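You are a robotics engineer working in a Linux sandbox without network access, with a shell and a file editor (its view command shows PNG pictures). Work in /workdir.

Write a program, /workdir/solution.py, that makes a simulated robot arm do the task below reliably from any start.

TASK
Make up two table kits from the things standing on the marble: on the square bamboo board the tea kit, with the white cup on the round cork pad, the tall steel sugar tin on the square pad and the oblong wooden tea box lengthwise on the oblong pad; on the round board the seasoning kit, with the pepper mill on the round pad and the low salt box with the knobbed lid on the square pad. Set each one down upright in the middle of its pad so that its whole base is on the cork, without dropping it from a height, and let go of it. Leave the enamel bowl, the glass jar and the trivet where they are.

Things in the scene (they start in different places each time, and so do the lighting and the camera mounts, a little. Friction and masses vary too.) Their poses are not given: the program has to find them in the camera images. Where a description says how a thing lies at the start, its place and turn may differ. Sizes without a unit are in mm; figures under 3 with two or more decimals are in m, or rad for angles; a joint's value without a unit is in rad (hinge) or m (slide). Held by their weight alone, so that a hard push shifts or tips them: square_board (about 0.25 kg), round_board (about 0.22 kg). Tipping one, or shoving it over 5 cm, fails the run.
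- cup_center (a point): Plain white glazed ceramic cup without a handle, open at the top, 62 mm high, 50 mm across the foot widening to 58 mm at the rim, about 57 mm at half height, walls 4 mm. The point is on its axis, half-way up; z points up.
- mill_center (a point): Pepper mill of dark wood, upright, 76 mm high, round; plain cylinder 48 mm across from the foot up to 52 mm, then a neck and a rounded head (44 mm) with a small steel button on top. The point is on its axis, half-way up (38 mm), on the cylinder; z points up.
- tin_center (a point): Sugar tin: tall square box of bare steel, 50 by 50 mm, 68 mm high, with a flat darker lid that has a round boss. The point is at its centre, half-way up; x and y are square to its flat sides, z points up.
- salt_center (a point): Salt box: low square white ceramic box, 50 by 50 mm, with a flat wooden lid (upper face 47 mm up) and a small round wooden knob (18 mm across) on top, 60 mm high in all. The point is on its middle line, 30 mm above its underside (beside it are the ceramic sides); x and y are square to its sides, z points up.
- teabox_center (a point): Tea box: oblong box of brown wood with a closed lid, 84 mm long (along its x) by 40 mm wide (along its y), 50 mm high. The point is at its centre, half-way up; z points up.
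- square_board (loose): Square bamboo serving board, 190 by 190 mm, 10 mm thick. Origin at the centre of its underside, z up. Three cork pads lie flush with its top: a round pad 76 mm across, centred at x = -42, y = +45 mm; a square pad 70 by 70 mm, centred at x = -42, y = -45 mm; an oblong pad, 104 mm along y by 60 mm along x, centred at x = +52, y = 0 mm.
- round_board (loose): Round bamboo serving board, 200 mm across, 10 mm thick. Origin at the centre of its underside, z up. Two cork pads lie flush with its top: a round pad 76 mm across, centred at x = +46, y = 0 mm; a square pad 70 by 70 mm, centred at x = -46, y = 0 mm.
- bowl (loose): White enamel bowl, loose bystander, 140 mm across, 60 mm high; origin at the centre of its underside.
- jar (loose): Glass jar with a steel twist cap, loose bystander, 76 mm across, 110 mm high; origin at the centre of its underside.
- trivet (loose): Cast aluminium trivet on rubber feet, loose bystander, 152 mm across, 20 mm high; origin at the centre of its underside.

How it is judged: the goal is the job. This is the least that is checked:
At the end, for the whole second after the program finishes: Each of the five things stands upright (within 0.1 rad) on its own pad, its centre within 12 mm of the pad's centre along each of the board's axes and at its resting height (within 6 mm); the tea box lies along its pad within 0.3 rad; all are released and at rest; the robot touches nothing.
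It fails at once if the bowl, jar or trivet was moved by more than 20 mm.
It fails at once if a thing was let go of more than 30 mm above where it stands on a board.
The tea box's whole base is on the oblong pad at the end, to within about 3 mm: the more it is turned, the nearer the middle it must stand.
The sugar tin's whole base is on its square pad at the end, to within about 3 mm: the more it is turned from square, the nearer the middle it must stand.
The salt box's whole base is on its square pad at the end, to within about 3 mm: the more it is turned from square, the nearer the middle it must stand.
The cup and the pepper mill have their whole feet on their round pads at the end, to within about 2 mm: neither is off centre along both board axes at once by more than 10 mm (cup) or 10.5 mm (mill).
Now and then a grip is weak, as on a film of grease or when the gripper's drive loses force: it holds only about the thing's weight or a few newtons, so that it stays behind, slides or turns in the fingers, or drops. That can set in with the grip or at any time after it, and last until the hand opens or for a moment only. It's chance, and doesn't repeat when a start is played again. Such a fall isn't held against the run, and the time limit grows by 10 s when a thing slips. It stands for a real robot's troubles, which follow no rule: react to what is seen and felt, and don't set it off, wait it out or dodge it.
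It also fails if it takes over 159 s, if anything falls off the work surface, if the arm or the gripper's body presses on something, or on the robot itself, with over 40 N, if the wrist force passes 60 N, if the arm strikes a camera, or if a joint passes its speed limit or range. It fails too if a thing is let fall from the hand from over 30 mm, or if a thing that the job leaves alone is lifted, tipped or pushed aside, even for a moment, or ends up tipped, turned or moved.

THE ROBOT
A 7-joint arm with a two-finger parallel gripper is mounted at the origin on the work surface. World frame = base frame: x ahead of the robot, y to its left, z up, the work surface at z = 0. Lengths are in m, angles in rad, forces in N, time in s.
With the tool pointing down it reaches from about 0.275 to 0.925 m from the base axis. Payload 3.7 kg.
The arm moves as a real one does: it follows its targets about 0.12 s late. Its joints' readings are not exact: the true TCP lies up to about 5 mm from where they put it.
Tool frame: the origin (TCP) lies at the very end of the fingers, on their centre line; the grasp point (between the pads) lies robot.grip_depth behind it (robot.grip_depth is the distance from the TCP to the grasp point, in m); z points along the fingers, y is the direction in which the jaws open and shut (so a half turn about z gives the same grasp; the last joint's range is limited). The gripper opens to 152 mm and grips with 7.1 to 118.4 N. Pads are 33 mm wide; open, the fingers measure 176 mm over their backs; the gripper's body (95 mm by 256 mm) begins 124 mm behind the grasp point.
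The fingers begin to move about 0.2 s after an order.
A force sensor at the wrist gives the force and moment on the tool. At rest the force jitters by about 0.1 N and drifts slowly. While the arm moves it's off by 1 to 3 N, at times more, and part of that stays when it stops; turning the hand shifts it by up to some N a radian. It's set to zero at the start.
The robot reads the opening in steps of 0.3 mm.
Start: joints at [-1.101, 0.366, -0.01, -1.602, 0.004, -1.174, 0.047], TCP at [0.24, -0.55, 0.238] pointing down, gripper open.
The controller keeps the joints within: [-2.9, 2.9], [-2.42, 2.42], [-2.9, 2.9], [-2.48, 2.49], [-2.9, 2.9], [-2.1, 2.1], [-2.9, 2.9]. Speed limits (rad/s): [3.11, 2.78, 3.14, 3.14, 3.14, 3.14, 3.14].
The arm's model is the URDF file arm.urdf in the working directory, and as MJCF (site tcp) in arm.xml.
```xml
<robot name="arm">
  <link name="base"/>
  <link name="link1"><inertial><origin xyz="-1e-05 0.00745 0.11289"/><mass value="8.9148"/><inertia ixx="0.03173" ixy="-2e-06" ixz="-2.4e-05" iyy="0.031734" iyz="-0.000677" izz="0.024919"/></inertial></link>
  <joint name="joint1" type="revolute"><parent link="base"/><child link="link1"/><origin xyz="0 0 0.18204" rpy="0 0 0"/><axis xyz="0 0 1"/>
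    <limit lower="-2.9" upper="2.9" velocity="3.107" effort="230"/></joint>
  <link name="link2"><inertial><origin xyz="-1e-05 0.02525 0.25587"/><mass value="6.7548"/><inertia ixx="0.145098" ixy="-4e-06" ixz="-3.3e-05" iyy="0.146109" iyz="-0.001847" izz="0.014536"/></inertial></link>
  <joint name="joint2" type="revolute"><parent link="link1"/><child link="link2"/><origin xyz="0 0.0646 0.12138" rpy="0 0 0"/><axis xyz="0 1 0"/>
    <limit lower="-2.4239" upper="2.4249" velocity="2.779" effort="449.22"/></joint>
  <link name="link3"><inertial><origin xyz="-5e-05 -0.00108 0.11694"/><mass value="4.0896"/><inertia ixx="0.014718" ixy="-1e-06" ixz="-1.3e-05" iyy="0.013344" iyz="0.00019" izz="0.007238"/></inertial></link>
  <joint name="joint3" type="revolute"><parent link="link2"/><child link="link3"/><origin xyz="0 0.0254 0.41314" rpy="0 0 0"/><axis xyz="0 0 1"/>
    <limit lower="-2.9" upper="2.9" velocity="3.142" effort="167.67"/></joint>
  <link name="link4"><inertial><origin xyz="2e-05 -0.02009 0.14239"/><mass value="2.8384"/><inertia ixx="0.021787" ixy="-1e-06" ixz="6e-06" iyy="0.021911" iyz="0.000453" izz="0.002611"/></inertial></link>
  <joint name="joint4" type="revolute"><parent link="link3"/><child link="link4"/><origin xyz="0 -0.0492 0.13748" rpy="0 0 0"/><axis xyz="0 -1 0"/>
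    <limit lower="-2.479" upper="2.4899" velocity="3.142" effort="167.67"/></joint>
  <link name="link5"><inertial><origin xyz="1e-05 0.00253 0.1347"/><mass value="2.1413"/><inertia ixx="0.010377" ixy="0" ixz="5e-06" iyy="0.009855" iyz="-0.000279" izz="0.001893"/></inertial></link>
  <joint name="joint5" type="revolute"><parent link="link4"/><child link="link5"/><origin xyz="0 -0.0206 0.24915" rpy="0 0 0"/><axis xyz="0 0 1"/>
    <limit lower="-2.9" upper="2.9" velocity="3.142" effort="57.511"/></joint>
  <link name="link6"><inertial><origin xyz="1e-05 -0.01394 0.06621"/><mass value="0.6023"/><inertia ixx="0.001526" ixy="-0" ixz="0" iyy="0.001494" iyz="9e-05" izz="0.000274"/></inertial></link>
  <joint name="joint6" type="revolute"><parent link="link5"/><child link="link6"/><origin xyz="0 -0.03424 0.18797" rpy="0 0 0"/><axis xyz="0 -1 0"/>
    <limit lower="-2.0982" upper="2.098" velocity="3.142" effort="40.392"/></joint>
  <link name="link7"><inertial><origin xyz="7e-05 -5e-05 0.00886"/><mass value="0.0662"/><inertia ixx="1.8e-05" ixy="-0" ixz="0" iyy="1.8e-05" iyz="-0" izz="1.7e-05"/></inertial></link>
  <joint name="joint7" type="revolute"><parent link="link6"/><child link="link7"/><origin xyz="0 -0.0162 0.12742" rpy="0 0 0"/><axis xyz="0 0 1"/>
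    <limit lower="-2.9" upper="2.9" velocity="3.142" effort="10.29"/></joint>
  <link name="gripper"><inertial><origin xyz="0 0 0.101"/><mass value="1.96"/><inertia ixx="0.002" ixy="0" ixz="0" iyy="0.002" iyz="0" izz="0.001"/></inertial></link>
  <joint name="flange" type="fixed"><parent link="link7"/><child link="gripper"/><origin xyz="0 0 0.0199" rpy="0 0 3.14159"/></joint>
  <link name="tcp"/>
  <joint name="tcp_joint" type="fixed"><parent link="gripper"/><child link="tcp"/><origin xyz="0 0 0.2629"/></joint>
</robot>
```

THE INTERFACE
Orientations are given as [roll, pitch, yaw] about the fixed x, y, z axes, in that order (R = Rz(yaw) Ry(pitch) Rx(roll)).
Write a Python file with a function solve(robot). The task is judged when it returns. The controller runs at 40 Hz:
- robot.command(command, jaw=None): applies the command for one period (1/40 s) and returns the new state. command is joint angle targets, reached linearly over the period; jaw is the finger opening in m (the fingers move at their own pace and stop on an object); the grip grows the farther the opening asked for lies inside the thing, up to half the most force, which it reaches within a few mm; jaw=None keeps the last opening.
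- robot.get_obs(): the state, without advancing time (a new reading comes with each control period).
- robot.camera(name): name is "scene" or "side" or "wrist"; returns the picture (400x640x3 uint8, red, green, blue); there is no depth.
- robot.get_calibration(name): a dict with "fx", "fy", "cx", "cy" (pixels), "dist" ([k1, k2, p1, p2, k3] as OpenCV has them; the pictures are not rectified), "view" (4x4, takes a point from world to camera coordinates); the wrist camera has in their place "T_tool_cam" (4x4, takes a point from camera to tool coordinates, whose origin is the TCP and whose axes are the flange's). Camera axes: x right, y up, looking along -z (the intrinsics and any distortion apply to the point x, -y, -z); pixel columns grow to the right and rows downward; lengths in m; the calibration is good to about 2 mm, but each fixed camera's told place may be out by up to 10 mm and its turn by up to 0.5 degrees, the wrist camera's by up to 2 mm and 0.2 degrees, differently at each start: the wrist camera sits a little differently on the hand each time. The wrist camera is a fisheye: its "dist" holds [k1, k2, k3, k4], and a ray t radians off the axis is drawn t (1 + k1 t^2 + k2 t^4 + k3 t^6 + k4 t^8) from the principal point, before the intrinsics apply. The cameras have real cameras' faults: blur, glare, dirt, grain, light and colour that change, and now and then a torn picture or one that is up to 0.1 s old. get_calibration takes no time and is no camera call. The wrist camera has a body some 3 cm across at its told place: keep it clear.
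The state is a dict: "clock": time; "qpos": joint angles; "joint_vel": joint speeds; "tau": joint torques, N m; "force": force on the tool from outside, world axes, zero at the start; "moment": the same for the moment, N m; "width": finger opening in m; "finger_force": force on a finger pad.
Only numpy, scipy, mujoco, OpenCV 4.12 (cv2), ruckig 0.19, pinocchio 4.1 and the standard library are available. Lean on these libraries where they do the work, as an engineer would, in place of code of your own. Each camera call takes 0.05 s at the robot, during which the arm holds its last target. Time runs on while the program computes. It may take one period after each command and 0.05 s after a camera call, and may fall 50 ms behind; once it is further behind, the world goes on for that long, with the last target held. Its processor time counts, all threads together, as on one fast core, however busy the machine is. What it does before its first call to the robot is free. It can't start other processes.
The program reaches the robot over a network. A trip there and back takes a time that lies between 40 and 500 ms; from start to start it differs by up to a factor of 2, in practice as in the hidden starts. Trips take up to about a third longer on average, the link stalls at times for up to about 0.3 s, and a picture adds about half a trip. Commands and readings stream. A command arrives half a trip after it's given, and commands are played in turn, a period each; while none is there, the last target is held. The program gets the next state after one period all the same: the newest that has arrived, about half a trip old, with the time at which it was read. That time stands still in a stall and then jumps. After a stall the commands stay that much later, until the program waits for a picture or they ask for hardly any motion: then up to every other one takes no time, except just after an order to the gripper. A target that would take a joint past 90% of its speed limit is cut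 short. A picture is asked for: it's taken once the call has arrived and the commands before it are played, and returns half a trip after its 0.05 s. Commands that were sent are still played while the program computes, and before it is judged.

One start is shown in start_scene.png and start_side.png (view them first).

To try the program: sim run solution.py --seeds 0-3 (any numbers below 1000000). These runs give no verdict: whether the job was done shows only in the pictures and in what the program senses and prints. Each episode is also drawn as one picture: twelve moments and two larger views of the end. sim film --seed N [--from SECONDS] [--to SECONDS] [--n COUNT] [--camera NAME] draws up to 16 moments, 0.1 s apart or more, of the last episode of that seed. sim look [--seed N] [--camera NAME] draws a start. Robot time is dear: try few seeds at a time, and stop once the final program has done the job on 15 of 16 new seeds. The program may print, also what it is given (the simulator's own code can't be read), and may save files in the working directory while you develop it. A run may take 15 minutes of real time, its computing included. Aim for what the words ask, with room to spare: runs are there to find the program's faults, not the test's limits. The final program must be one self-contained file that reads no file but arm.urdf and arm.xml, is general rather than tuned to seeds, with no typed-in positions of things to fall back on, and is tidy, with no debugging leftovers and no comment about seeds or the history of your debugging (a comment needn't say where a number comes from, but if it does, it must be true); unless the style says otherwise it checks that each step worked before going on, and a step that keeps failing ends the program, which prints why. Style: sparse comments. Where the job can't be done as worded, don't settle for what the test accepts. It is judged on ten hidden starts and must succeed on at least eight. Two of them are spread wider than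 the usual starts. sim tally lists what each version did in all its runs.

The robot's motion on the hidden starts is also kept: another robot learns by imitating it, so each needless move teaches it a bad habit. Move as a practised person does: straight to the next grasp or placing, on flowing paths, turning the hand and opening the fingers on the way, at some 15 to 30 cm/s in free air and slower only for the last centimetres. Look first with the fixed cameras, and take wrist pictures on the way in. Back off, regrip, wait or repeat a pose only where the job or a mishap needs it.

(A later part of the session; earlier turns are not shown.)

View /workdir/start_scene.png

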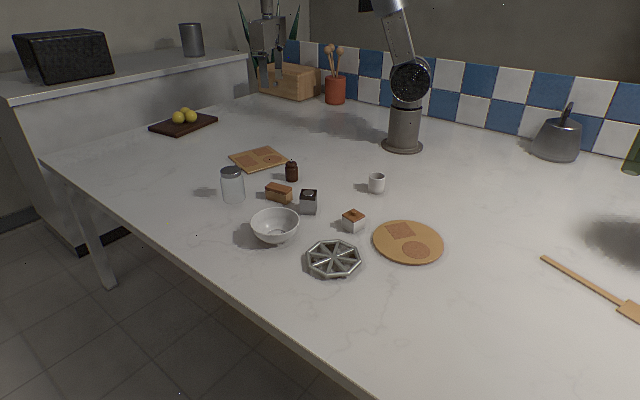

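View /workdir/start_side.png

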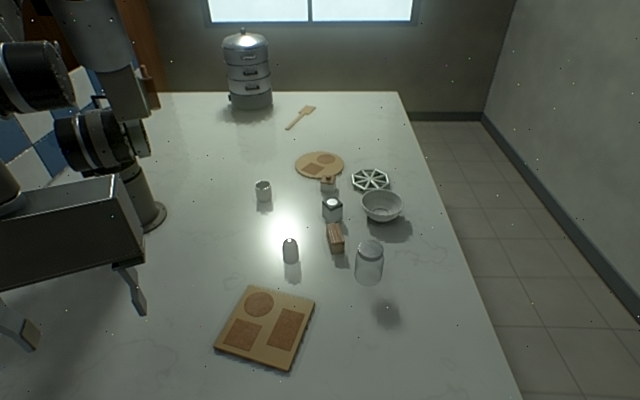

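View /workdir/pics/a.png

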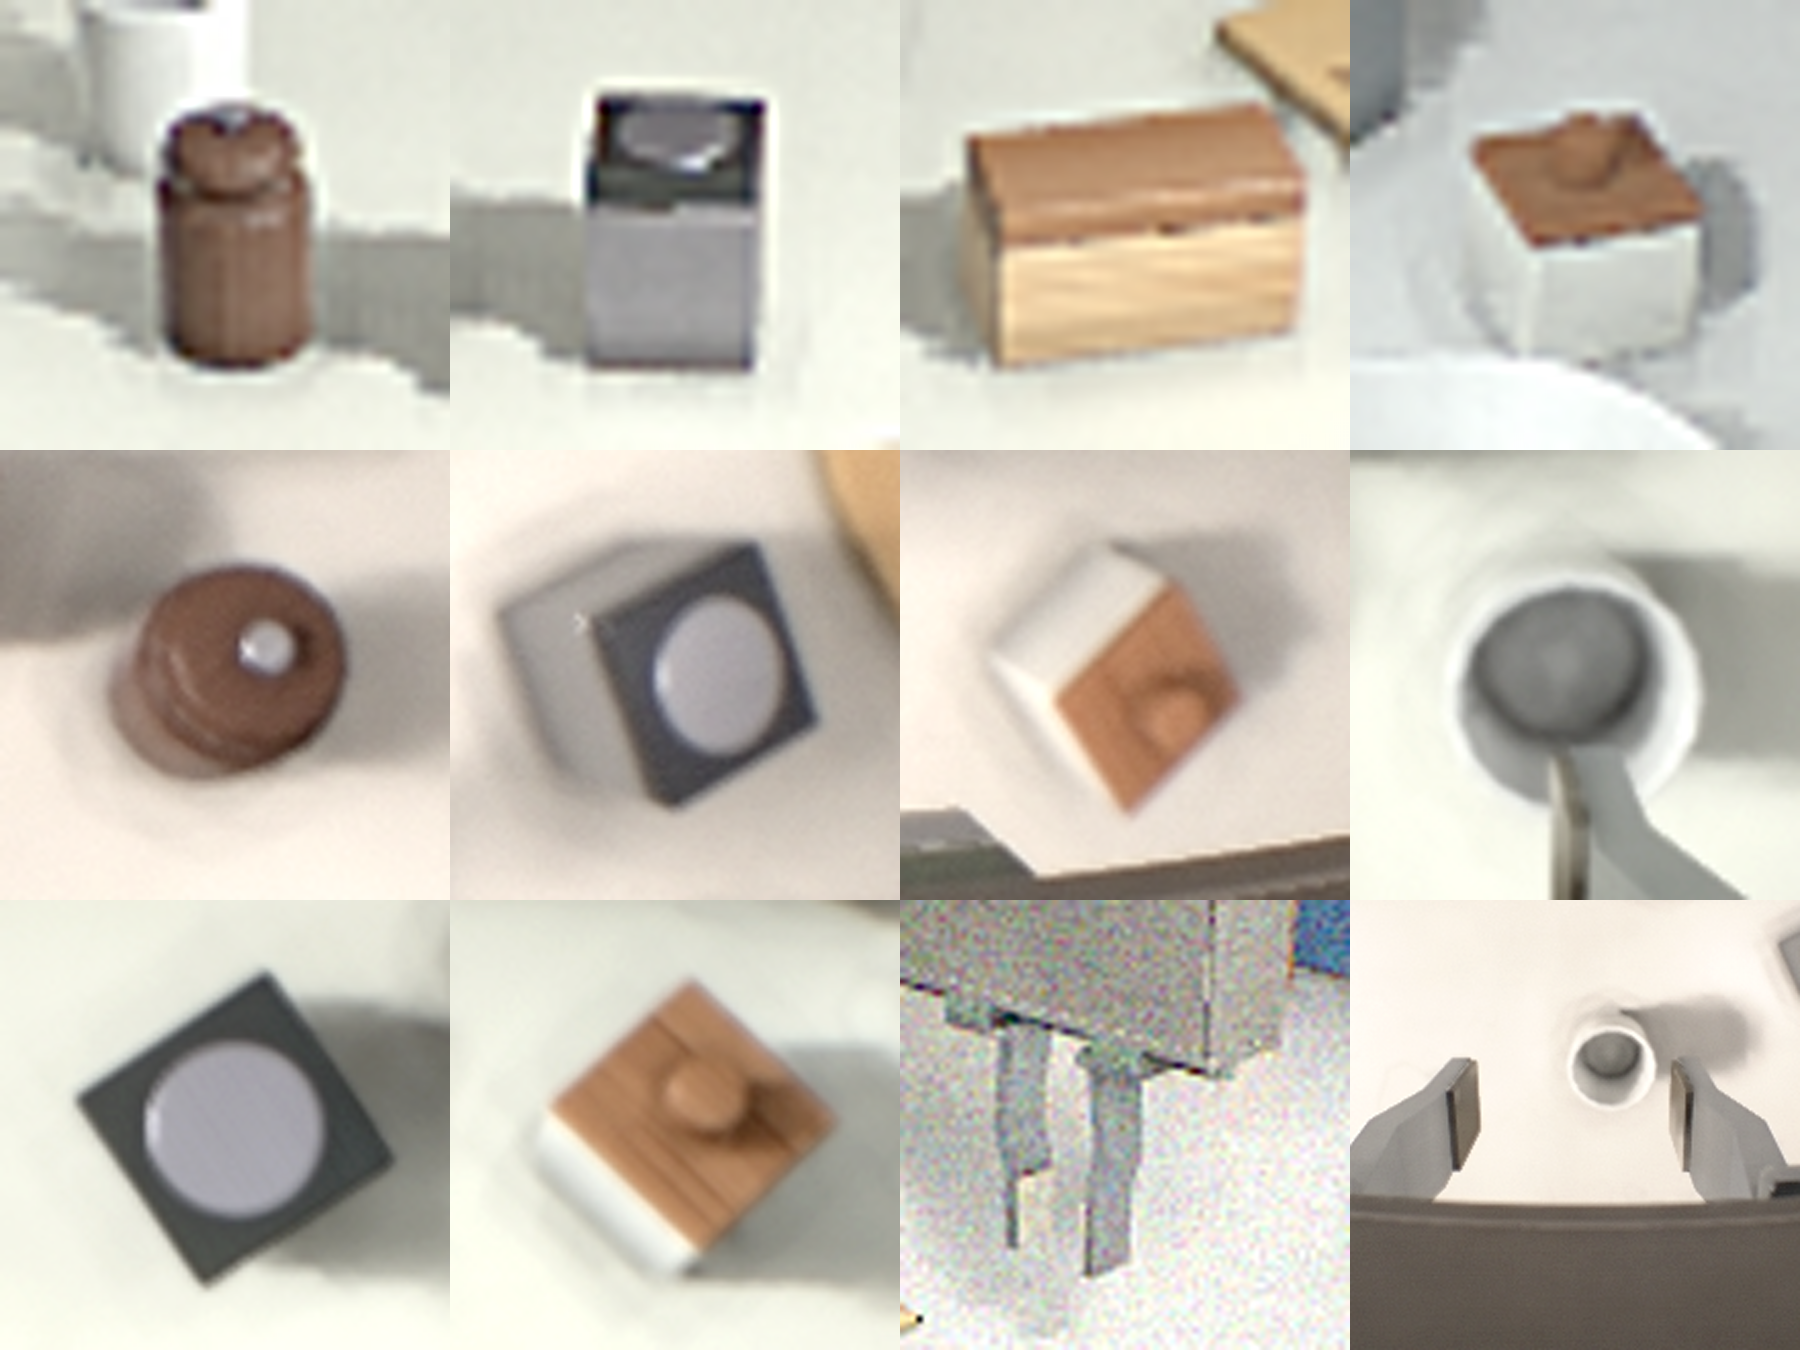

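```bash
cd /workdir; cat > vis.py <<'E'
import itertools

import cv2
import mujoco
import numpy as np
from scipy.spatial.transform import Rotation

cv2.setNumThreads(1)

MM = 1e-3
UP = np.array([0.0, 0.0, 1.0])


def pose(position=(0, 0, 0), yaw=0.0):
    c, s = np.cos(yaw), np.sin(yaw)
    x, y, z = position
    return np.array([[c, -s, 0, x], [s, c, 0, y], [0, 0, 1, z], [0, 0, 0, 1.0]])


def turn(rotvec, about=np.zeros(3)):
    T = np.eye(4)
    T[:3, :3] = cv2.Rodrigues(np.asarray(rotvec, float))[0]
    T[:3, 3] = about - T[:3, :3] @ about
    return T


def apply(T, points):
    return points @ T[:3, :3].T + T[:3, 3]


def yaw_of(T):
    return np.arctan2(T[1, 0], T[0, 0])


def wrap(angle, period=2 * np.pi):
    return (angle + period / 2) % period - period / 2


def unit(v):
    return v / np.maximum(np.linalg.norm(v, axis=-1, keepdims=True), 1e-12)


def grid(reach, step, axes=np.eye(3)[:2]):
    ticks = np.arange(-round(reach / step), round(reach / step) + 1) * step
    return np.stack(np.meshgrid(ticks, ticks), -1).reshape(-1, 2) @ axes


# ---------------------------------------------------------------- shapes

# Ranges of log brightness and of log red/blue, both against the marble, and the worth of a match.
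MATERIALS = {
    "white": ((-0.7, 0.6), (-0.15, 0.15), 0.4),
    "hollow": ((-1.4, -0.1), (-0.15, 0.15), 0.7),
    "steel": ((-1.6, -0.2), (-0.35, 0.08), 0.8),
    "black": ((-3.0, -0.7), (-0.45, 0.12), 1.0),
    "walnut": ((-3.0, -0.7), (0.15, 1.5), 1.0),
    "teak": ((-1.3, -0.15), (0.4, 2.0), 1.0),
    "bamboo": ((-1.0, 0.15), (0.35, 2.0), 1.0),
}


def circle(diameter, sides=24):
    a = np.arange(sides) * 2 * np.pi / sides
    return np.c_[np.cos(a), np.sin(a)] * diameter / 2


def rectangle(x, y):
    return np.array([[1, 1], [-1, 1], [-1, -1], [1, -1]]) * (x / 2, y / 2)


def at_height(outline, z):
    return np.c_[outline, np.full(len(outline), z)] * MM


class Shape:
    """A convex body, as samples of its edges and its colours, about the centre of its underside.

    rings: (z, outline, material from here on up, whether it shows as a line), in mm, from the foot up.
    marks: (z, outline) of lines seen from above; those below the top show only through the mouth.
    spots: (z, points, material) of colours seen from above.
    """

    def __init__(self, period, rings, marks=(), spots=(), mouth=None):
        self.period, self.mouth = period, mouth and mouth * MM / 2
        loops = np.array([at_height(outline, z) for z, outline, _, _ in rings])
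        self.corners = loops.reshape(-1, 3)
        self.radius = np.linalg.norm(self.corners[:, :2], axis=1).max()
        self.height = max([rings[-1][0]] + [z for z, _ in marks]) * MM
        self.centre = UP * self.height / 2
        self.spacing = max(6 * MM, self.radius / 7)
        along = np.roll(loops, -1, axis=1) - loops
        flat = np.tile(UP, (1, loops.shape[1], 1))
        normals = np.concatenate([-flat, unit(np.cross(along[:-1], np.diff(loops, axis=0))), flat])
        edges, faces = [], []
        for i, (_, _, material, shows) in enumerate(rings):
            edges += self._lines(loops[i], loops[i] + along[i], normals[i], normals[i + 1], shows)
            if i + 1 < len(rings):
                sides = normals[i + 1]
                edges += self._lines(loops[i], loops[i + 1], np.roll(sides, 1, axis=0), sides, False)
                if material:
                    across = (0.2, 0.4, 0.6, 0.8) if len(sides) == 4 else (0.5,)
                    tall = loops[i + 1, 0, 2] - loops[i, 0, 2] > 20 * MM
                    for u, v in itertools.product(across, (0.3, 0.7) if tall else (0.5,)):
                        points = (loops + u * along)[i:i + 2].T @ (1 - v, v)
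                        faces += [(p, n, list(MATERIALS).index(material)) for p, n in zip(points.T, sides)]
        for z, outline in marks:
            loop = at_height(outline, z)
            up = [UP] * len(loop)
            edges += self._lines(loop, np.roll(loop, -1, axis=0), up, up, True)
        for z, points, material in spots:
            faces += [(p, UP, list(MATERIALS).index(material)) for p in at_height(points, z)]
        self.points, self.steps, self.left, self.right, self.shows = map(np.array, zip(*edges))
        self.spots, self.facing, self.materials = map(np.array, zip(*faces))
        self.sunk = (self.left[:, 2] == 1) & (self.points[:, 2] < self.height / 2) & bool(mouth)

    def _lines(self, starts, ends, left, right, shows):
        samples = []
        for a, b, n, m in zip(starts, ends, left, right):
            count = max(1, round(np.linalg.norm(b - a) / self.spacing))
            samples += [(a + (b - a) * (k + 0.5) / count, (b - a) / count, n, m, shows) for k in range(count)]
        return samples

    def seen_from(self, eye):
        rays = eye - self.points
        left, right = (rays * self.left).sum(1) > 0, (rays * self.right).sum(1) > 0
        edges = (left != right) | (left & self.shows)
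        if self.mouth:
            p, ray = self.points[self.sunk], rays[self.sunk]
            exits = p[:, :2] + ray[:, :2] * (self.height - p[:, 2:]) / ray[:, 2:]
            edges[self.sunk] &= np.hypot(*exits.T) < self.mouth
        slant = (unit(eye - self.spots) * self.facing).sum(1)
        return edges, np.where(slant > 0.25, slant, 0)


PADS = {
    "cup": ("square_board", (-42, 45), 0.0),
    "tin": ("square_board", (-42, -45), 0.0),
    "teabox": ("square_board", (52, 0), np.pi / 2),
    "mill": ("round_board", (46, 0), 0.0),
    "salt": ("round_board", (-46, 0), 0.0),
}
BOARDS = ("square_board", "round_board")
BYSTANDERS = ("bowl", "jar", "trivet")
SHAPES = {
    "cup": Shape(0, [(0, circle(50), "white", True), (31, circle(57), "white", False), (62, circle(58), None, True)],
                 [(62, circle(50)), (5, circle(43))], [(62, circle(22, 12), "hollow")], mouth=50),
    "mill": Shape(0, [(0, circle(48), "walnut", True), (52, circle(48), "walnut", False),
                      (65, circle(44), None, False), (72, circle(32), None, False)],
                  [(75, circle(11, 8))], [(72, circle(28, 12), "walnut")]),
    "tin": Shape(np.pi / 2, [(0, rectangle(50, 50), "steel", True), (56, rectangle(50, 50), "black", True),
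                             (66, rectangle(50, 50), None, True)],
                 [(68, circle(38))], [(66, rectangle(39, 39), "black"), (66, rectangle(36, 36), "black")]),
    "salt": Shape(np.pi / 2, [(0, rectangle(50, 50), "white", True), (46, rectangle(50, 50), None, True)],
                  [(60, circle(17, 8))], [(47, circle(36, 12), "teak"), (47, rectangle(36, 36), "teak")]),
    "teabox": Shape(np.pi, [(0, rectangle(84, 40), "bamboo", True), (39, rectangle(84, 40), None, True),
                            (50, rectangle(84, 40), None, False)],
                    spots=[(50, rectangle(x, 24), "teak") for x in (14, 42, 70)]),
    "square_board": Shape(2 * np.pi, [(0, rectangle(190, 190), None, False), (10, rectangle(190, 190), None, True)],
                          [(10, circle(76) + (-42, 45)), (10, rectangle(70, 70) + (-42, -45)),
                           (10, rectangle(60, 104) + (52, 0))],
                          [(10, rectangle(165, 165), "bamboo"), (10, circle(170, 12), "bamboo")]),
    "round_board": Shape(2 * np.pi, [(0, circle(200, 36), None, False), (10, circle(200, 36), None, True)],
                         [(10, circle(76) + (46, 0)), (10, rectangle(70, 70) + (-46, 0))],
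                         [(10, circle(175, 16), "bamboo")]),
    "bowl": Shape(0, [(0, circle(64), None, False), (18, circle(104), "white", False),
                      (38, circle(128), "white", False), (60, circle(140), None, True)],
                  [(60, circle(132)), (6, circle(58))], [(60, circle(80, 12), "white")], mouth=132),
    "jar": Shape(0, [(0, circle(76), "white", True), (86, circle(76), None, False), (97, circle(68), "steel", True),
                     (110, circle(68), None, True)], spots=[(110, circle(40, 24), "steel")]),
    "trivet": Shape(np.pi / 4, [(10, circle(152, 8), None, False), (19, circle(152, 8), None, True)],
                    [(19, circle(132, 8))], [(19, circle(100, 12), "steel")]),
}


# ---------------------------------------------------------------- vision

BINS = 48
BRIGHTNESS, WARMTH = (-3.0, 1.0), (-0.7, 1.7)


def colour_table():
    bright, warm = np.meshgrid(np.linspace(*BRIGHTNESS, BINS), np.linspace(*WARMTH, BINS), indexing="ij")
    rows = []
    for bright_range, warm_range, worth in MATERIALS.values():
        miss = np.hypot((bright - bright.clip(*bright_range)) / 0.25, (warm - warm.clip(*warm_range)) / 0.13)
        rows.append(np.append((worth + 0.5) * np.exp(-miss ** 2) - 0.5, 0))
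    return np.float32(rows)


COLOUR_TABLE = colour_table()
OPENCV_AXES = np.diag([1.0, -1.0, -1.0, 1.0])


class Camera:
    def __init__(self, name, calibration):
        c = calibration
        self.name, self.fisheye = name, "T_tool_cam" in c
        self.K = np.array([[c["fx"], 0, c["cx"]], [0, c["fy"], c["cy"]], [0, 0, 1]])
        self.dist = np.array(c["dist"], float)
        self.mount = (np.array(c["T_tool_cam"]) if self.fisheye else np.linalg.inv(c["view"])) @ OPENCV_AXES

    def pixels(self, points):
        flat = points[:, :2] / np.maximum(points[:, 2:], 0.01)
        if self.fisheye:
            return cv2.fisheye.distortPoints(flat[None], self.K, self.dist)[0]
        return flat * self.K.diagonal()[:2] + self.K[:2, 2]


class View:
    """A picture, reduced to edge directions and to colours against the marble."""

    def __init__(self, camera, image, tool=np.eye(4)):
        self.camera = camera
        self.carrier = tool if camera.fisheye else np.eye(4)
        self.place()
        if camera.fisheye:
            image = image[:288]
        else:
            median = cv2.medianBlur(image, 3)
            image = cv2.undistort(image, camera.K, camera.dist)
        self.image = image
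        blur = 1.2 if camera.fisheye else 0.7
        log = cv2.log(cv2.GaussianBlur(np.float32(image), (0, 0), blur) + float(2 + 0.08 * image[::8, ::8].mean()))
        self.edges = self._edges(log)
        self.colours = self._colours(log)
        self.soft = None

    def place(self):
        self.eye = (self.carrier @ self.camera.mount)[:3, 3]
        self.inverse = np.linalg.inv(self.carrier @ self.camera.mount)

    @staticmethod
    def _edges(log):
        gx, gy = cv2.Scharr(log, -1, 1, 0, scale=1 / 32), cv2.Scharr(log, -1, 0, 1, scale=1 / 32)
        xx, xy, yy = (cv2.transform(a * b, np.ones((1, 3))) for a, b in ((gx, gx), (gx, gy), (gy, gy)))
        energy = xx + yy
        floor = 5 * np.median(energy[::4, ::4]) + 2e-4
        scale = 1 / (cv2.dilate(energy, np.ones((3, 3))) + floor)
        return cv2.merge([(xx - yy) * scale, 2 * xy * scale, np.ones_like(xx)])

    @staticmethod
    def _colours(log):
        both = cv2.transform(log, np.array([[0.35, 0.45, 0.2], [1, 0, -1]]))
        small = np.ascontiguousarray(both[4::8, 4::8])
        usual = np.median(small[10:-5, 15:-15], axis=(0, 1))
        marble = np.float32((abs(small[..., 1] - usual[1]) < 0.15) & (small[..., 0] > usual[0] - 0.6))[..., None]
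        local = cv2.GaussianBlur(np.dstack([small * marble, marble]), (0, 0), 3.5)
        ground = (local[..., :2] + 0.01 * usual) / (local[..., 2:] + 0.01)
        bright, warm = cv2.split(both - cv2.resize(ground, both.shape[1::-1]))
        bins = [np.int16(((v - lo) * ((BINS - 1) / (hi - lo)) + 0.5).clip(0, BINS - 1))
                for v, (lo, hi) in ((bright, BRIGHTNESS), (warm, WARMTH))]
        return bins[0] * BINS + bins[1]

    def project(self, points):
        return self.camera.pixels(apply(self.inverse, points))

    def hide(self, corners):
        """Disregard what a convex body covers."""
        hull = cv2.convexHull(np.int32(self.project(corners).round()))
        for layer, blank in ((self.edges, (0, 0, 0)), (self.colours, BINS * BINS)):
            cv2.fillConvexPoly(layer, hull, blank)
            cv2.polylines(layer, [hull], True, blank, 5 if self.camera.fisheye else 2)
        self.soft = None

    def match(self, shape, T, offsets, coarse):
        """Agreement with the shape at T moved by each offset, and the share of it that is in sight."""
        if coarse and self.soft is None:
            self.soft = cv2.GaussianBlur(self.edges, (0, 0), 1.5 if self.camera.fisheye else 0.9)
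        seen, slant = shape.seen_from((self.eye - T[:3, 3]) @ T[:3, :3])
        points, lit = shape.points[seen], slant > 0
        n, m = len(points), len(offsets)
        model = apply(T, np.concatenate([shape.centre[None], points, points + shape.steps[seen], shape.spots[lit]]))
        uv = np.float32(self.project(np.concatenate([model[0] + offsets, model])))
        shifts, uv = (uv[:m] - uv[m]).T[..., None], uv[m + 1:].T
        du, dv = uv[:, n:2 * n] - uv[:, :n]
        length = np.hypot(du, dv) + 1e-6
        weights = np.stack([(dv * dv - du * du) / length, -2 * du * dv / length, length], 1) / length.sum()
        found = cv2.remap(self.soft if coarse else self.edges, *(shifts + uv[:, None, :n]), cv2.INTER_LINEAR)
        found = found.reshape(m, -1)
        score = found @ (weights * np.float32([1, 1, 0])).ravel() * (1.5 if coarse else 1)
        sight = found @ (weights * np.float32([0, 0, 1])).ravel()
        if lit.any():
            bins = cv2.remap(self.colours, *(shifts + uv[:, None, 2 * n:]), cv2.INTER_NEAREST, borderValue=BINS * BINS)
            colour = COLOUR_TABLE.ravel()[bins + shape.materials[lit] * COLOUR_TABLE.shape[1]]
            score = score + COLOUR_TRUST[self.camera.name] * (colour @ np.float32(slant[lit] / slant.sum()))
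        return score, sight


COLOUR_TRUST = {"scene": 0.4, "side": 0.2, "wrist": 0.3}


def rate(shape, T, views, offsets=np.zeros((1, 3)), coarse=False):
    score, sight = np.mean([view.match(shape, T, offsets, coarse) for view in views], axis=0)
    return score / (0.3 + 0.7 * sight)


def best_of(shape, poses, views, offsets, coarse=False):
    scores = np.array([rate(shape, T, views, offsets, coarse) for T in poses])
    i, j = np.unravel_index(scores.argmax(), scores.shape)
    return scores[i, j], pose(offsets[j]) @ poses[i]


def spun(shape, T, angles, axis=UP):
    return [turn(axis * a, apply(T, shape.centre)) @ T for a in angles]


def polish(shape, T, views, steps=(2 * MM, 1 * MM, 0.5 * MM), frame=np.eye(3)):
    """Climb to the best match, sliding along the frame's first two rows and turning about its third."""
    turns = (0,) if not shape.period and abs(T[:3, 2] @ frame[2]) > 0.99 else (0, -1, 1, -2, 2)
    for step in steps:
        poses = spun(shape, T, np.array(turns) * step * 1.5 / shape.radius, frame[2])
        score, T = best_of(shape, poses, views, grid(3 * step, step, frame[:2]))
    return score, T


def yaws(shape, step):
    count = max(1, round(shape.period * shape.radius / step))
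    return np.arange(count) * shape.period / count


def sweep(shape, views, keep, angles=None):
    """The best few places for an upright shape, anywhere in front of the robot and within its reach."""
    offsets, found = grid(72 * MM, 6 * MM), []
    for cell in grid(0.6, 0.15) + (0.8, 0, 0):
        if cell[0] > 0.25 and 0.25 < np.hypot(*cell[:2]) < 1.02:
            poses = [pose(cell, a) for a in (yaws(shape, 20 * MM) if angles is None else angles)]
            found.append(best_of(shape, poses, views, offsets, coarse=True))
    found.sort(key=lambda f: -f[0])
    return [T for _, T in found[:keep]]
E
cat > dev.py <<'E'
import pickle,time,sys,cv2,numpy as np
np.set_printoptions(precision=3,suppress=True,linewidth=200)
def draw(V,view,poses,scale=3,crop=None,im=None):
    im=np.float32(view.image if im is None else im); im=(im/np.percentile(im,90)*220).clip(0,255).astype(np.uint8)
    im=cv2.resize(im,None,fx=scale,fy=scale,interpolation=cv2.INTER_CUBIC)
    for n,T in poses.items():
        sh=V.SHAPES[n]; seen,_=sh.seen_from((view.eye-T[:3,3])@T[:3,:3])
        for u in view.project(V.apply(T,sh.points[seen])): cv2.circle(im,tuple(np.int32((u+.5)*scale).tolist()),1,(0,255,0),-1)
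        u=view.project(T[None,:3,3])[0]; cv2.putText(im,n[:4],tuple(np.int32(u*scale).tolist()),0,.45,(255,0,0),1)
    if crop: x0,y0,x1,y1=[int(c*scale) for c in crop]; im=im[y0:y1,x0:x1]
    return im[...,::-1]
E
cat > t1.py <<'E'
from dev import *
import vis as V
from vis import *
rows=[]
for s in [0,1,4,5,7,11]:
    d=pickle.load(open(f'data/s{s}.pkl','rb'))
    cams={c:Camera(c,d['cal'][c]) for c in d['cal']}
    t=time.process_time()
    views=[View(cams[c],im) for c,im,_,_ in d['shots'][:2]]
    print(s,'view',time.process_time()-t)
    ims=[]
    res=[]
    for v in views:
        P={};S={}
        for n,sh in SHAPES.items():
            c=sweep(sh,[v],3, np.arange(6)*np.pi/12 if n=='square_board' else [0] if n=='round_board' else None)
            if n in BOARDS: c=[best_of(sh,spun(sh,T,yaws(sh,.012)),[v],grid(.016,.004),True)[1] for T in c[:1]]
            S[n],P[n]=max((polish(sh,T,[v],(.003,.0015)) for T in c),key=lambda f:f[0])
        res.append((S,P))
        ims.append(draw(V,v,P,3,(180,120,500,300) if v is views[0] else (170,130,470,310)))
    print('t',time.process_time()-t)
    for n in SHAPES: print('  ',n.ljust(13),*[f'{S[n]:.2f} {P[n][:2,3]} {yaw_of(P[n]):.2f} |' for S,P in res])
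    rows.append(np.hstack(ims))
cv2.imwrite('pics/a.png',np.vstack(rows[:3]))
E
export OPENBLAS_NUM_THREADS=1; python3 t1.py
```

View /workdir/pics/a.png

```text
0 view 0.02523610000000004
t 2.8245983490000004
   cup           0.51 [0.455 0.024] 0.00 | 0.55 [0.468 0.024] 0.00 |
   mill          0.79 [ 0.599 -0.012] 0.00 | 0.51 [ 0.611 -0.006] 0.00 |
   tin           0.78 [ 0.523 -0.135] 0.52 | 0.55 [ 0.545 -0.183] 0.06 |
   salt          0.58 [ 0.413 -0.181] 0.78 | 0.51 [ 0.423 -0.185] 0.65 |
   teabox        0.65 [ 0.635 -0.289] 2.20 | 0.49 [0.614 0.313] 1.04 |
   square_board  1.02 [0.558 0.395] -0.48 | 0.61 [0.57  0.397] -0.48 |
   round_board   0.68 [0.56  0.395] -0.53 | 0.85 [ 0.629 -0.301] 0.68 |
   bowl          0.66 [ 0.809 -0.194] 0.00 | 0.50 [ 0.817 -0.192] 0.00 |
   jar           0.71 [0.746 0.227] 0.00 | 0.58 [0.755 0.229] 0.00 |
   trivet        0.62 [ 0.746 -0.015] 0.64 | 0.51 [ 0.821 -0.148] 0.14 |
1 view 0.01997858000000008
t 2.7555290500000003
   cup           0.57 [0.587 0.012] 0.00 | 0.48 [ 0.595 -0.217] 0.00 |
   mill          0.53 [ 0.506 -0.036] 0.00 | 0.51 [ 0.488 -0.06 ] 0.00 |
   tin           0.80 [0.581 0.014] 0.06 | 0.61 [ 0.568 -0.006] 0.00 |
   salt          0.70 [0.613 0.138] 0.98 | 0.45 [0.596 0.112] 0.92 |
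   teabox        0.89 [ 0.644 -0.1  ] 0.85 | 0.55 [0.52  0.348] 2.84 |
   square_board  0.79 [ 0.415 -0.25 ] 0.47 | 0.87 [ 0.392 -0.274] 0.43 |
   round_board   0.67 [ 0.417 -0.249] 0.24 | 0.80 [0.569 0.391] -0.29 |
   bowl          0.56 [0.766 0.211] 0.00 | 0.53 [0.754 0.194] 0.00 |
   jar           0.71 [0.826 0.029] 0.00 | 0.64 [0.811 0.003] 0.00 |
   trivet        0.77 [ 0.838 -0.213] 0.00 | 0.58 [ 0.824 -0.239] -0.03 |
4 view 0.018574300000000044
t 2.6935740190000006
   cup           0.50 [0.532 0.028] 0.00 | 0.54 [ 0.519 -0.145] 0.00 |
   mill          0.90 [ 0.586 -0.051] 0.00 | 0.48 [ 0.519 -0.145] 0.00 |
   tin           0.86 [0.541 0.036] 0.59 | 0.46 [0.549 0.043] 0.52 |
   salt          0.62 [ 0.685 -0.194] 0.84 | 0.36 [ 0.521 -0.411] 1.05 |
   teabox        1.04 [0.608 0.202] 2.39 | 0.43 [ 0.538 -0.426] 0.64 |
   square_board  1.08 [0.429 0.274] -0.42 | 0.65 [0.436 0.278] -0.42 |
   round_board   1.08 [ 0.485 -0.368] -0.97 | 0.84 [ 0.491 -0.362] -0.99 |
   bowl          0.69 [ 0.818 -0.226] 0.00 | 0.52 [ 0.82  -0.225] 0.00 |
   jar           0.84 [ 0.793 -0.012] 0.00 | 0.41 [ 0.794 -0.011] 0.00 |
   trivet        0.79 [0.791 0.172] 0.29 | 0.49 [ 0.826 -0.188] 0.18 |
5 view 0.017655180000000215
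t 2.650187569
   cup           0.54 [ 0.626 -0.211] 0.00 | 0.51 [0.6   0.145] 0.00 |
   mill          0.91 [0.455 0.109] 0.00 | 0.51 [0.455 0.128] 0.00 |
   tin           0.81 [ 0.621 -0.219] 0.92 | 0.65 [ 0.622 -0.201] 0.98 |
   salt          0.67 [ 0.55  -0.153] -0.13 | 0.44 [ 0.578 -0.503] -0.25 |
   teabox        1.04 [ 0.595 -0.012] 2.49 | 0.66 [0.59 0.  ] 2.44 |
   square_board  0.73 [ 0.526 -0.42 ] -0.20 | 0.82 [ 0.522 -0.406] -0.22 |
   round_board   0.91 [0.456 0.286] -1.31 | 0.77 [0.451 0.3  ] -1.35 |
   bowl          0.51 [ 0.769 -0.211] 0.00 | 0.58 [ 0.767 -0.197] 0.00 |
   jar           0.68 [ 0.824 -0.023] 0.00 | 0.56 [ 0.821 -0.011] 0.00 |
   trivet        0.73 [0.755 0.23 ] 0.52 | 0.49 [ 0.774 -0.15 ] -0.12 |
7 view 0.01431262999999916
t 2.6143659990000003
   cup           0.51 [ 0.552 -0.011] 0.00 | 0.54 [ 0.556 -0.015] 0.00 |
   mill          0.82 [0.688 0.05 ] 0.00 | 0.61 [0.691 0.052] 0.00 |
   tin           0.65 [0.452 0.118] 1.17 | 0.54 [0.455 0.12 ] -0.19 |
   salt          0.62 [ 0.449 -0.169] 0.06 | 0.48 [ 0.452 -0.175] 0.19 |
   teabox        0.98 [0.542 0.197] 0.90 | 0.57 [ 0.481 -0.433] -0.24 |
   square_board  0.85 [ 0.536 -0.367] -0.29 | 0.86 [ 0.54  -0.372] -0.27 |
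   round_board   1.14 [0.546 0.371] 0.97 | 0.48 [ 0.54  -0.374] -0.17 |
   bowl          0.67 [ 0.754 -0.219] 0.00 | 0.52 [ 0.757 -0.221] 0.00 |
   jar           0.87 [0.775 0.201] 0.00 | 0.63 [0.774 0.201] 0.00 |
   trivet        0.65 [ 0.807 -0.003] 0.03 | 0.53 [ 0.776 -0.314] 0.38 |
11 view 0.014739310000001282
t 2.6980848700000006
   cup           0.52 [0.776 0.142] 0.00 | 0.47 [ 0.509 -0.09 ] 0.00 |
   mill          0.86 [ 0.608 -0.208] 0.00 | 0.67 [ 0.614 -0.195] 0.00 |
   tin           0.81 [ 0.56  -0.003] -0.19 | 0.64 [0.565 0.014] -0.13 |
   salt          0.71 [0.493 0.075] 0.46 | 0.45 [0.493 0.079] 0.33 |
   teabox        0.69 [ 0.592 -0.357] 1.94 | 0.48 [0.597 0.174] 2.79 |
   square_board  1.09 [0.561 0.392] -0.46 | 0.59 [0.564 0.409] -0.46 |
   round_board   0.71 [0.57  0.394] -1.11 | 0.81 [ 0.53  -0.367] -1.11 |
   bowl          0.64 [ 0.794 -0.054] 0.00 | 0.57 [ 0.798 -0.042] 0.00 |
   jar           0.77 [0.735 0.195] 0.00 | 0.37 [ 0.507 -0.076] 0.00 |
   trivet        0.55 [ 0.779 -0.223] 0.41 | 0.52 [ 0.782 -0.204] 0.61 |
```

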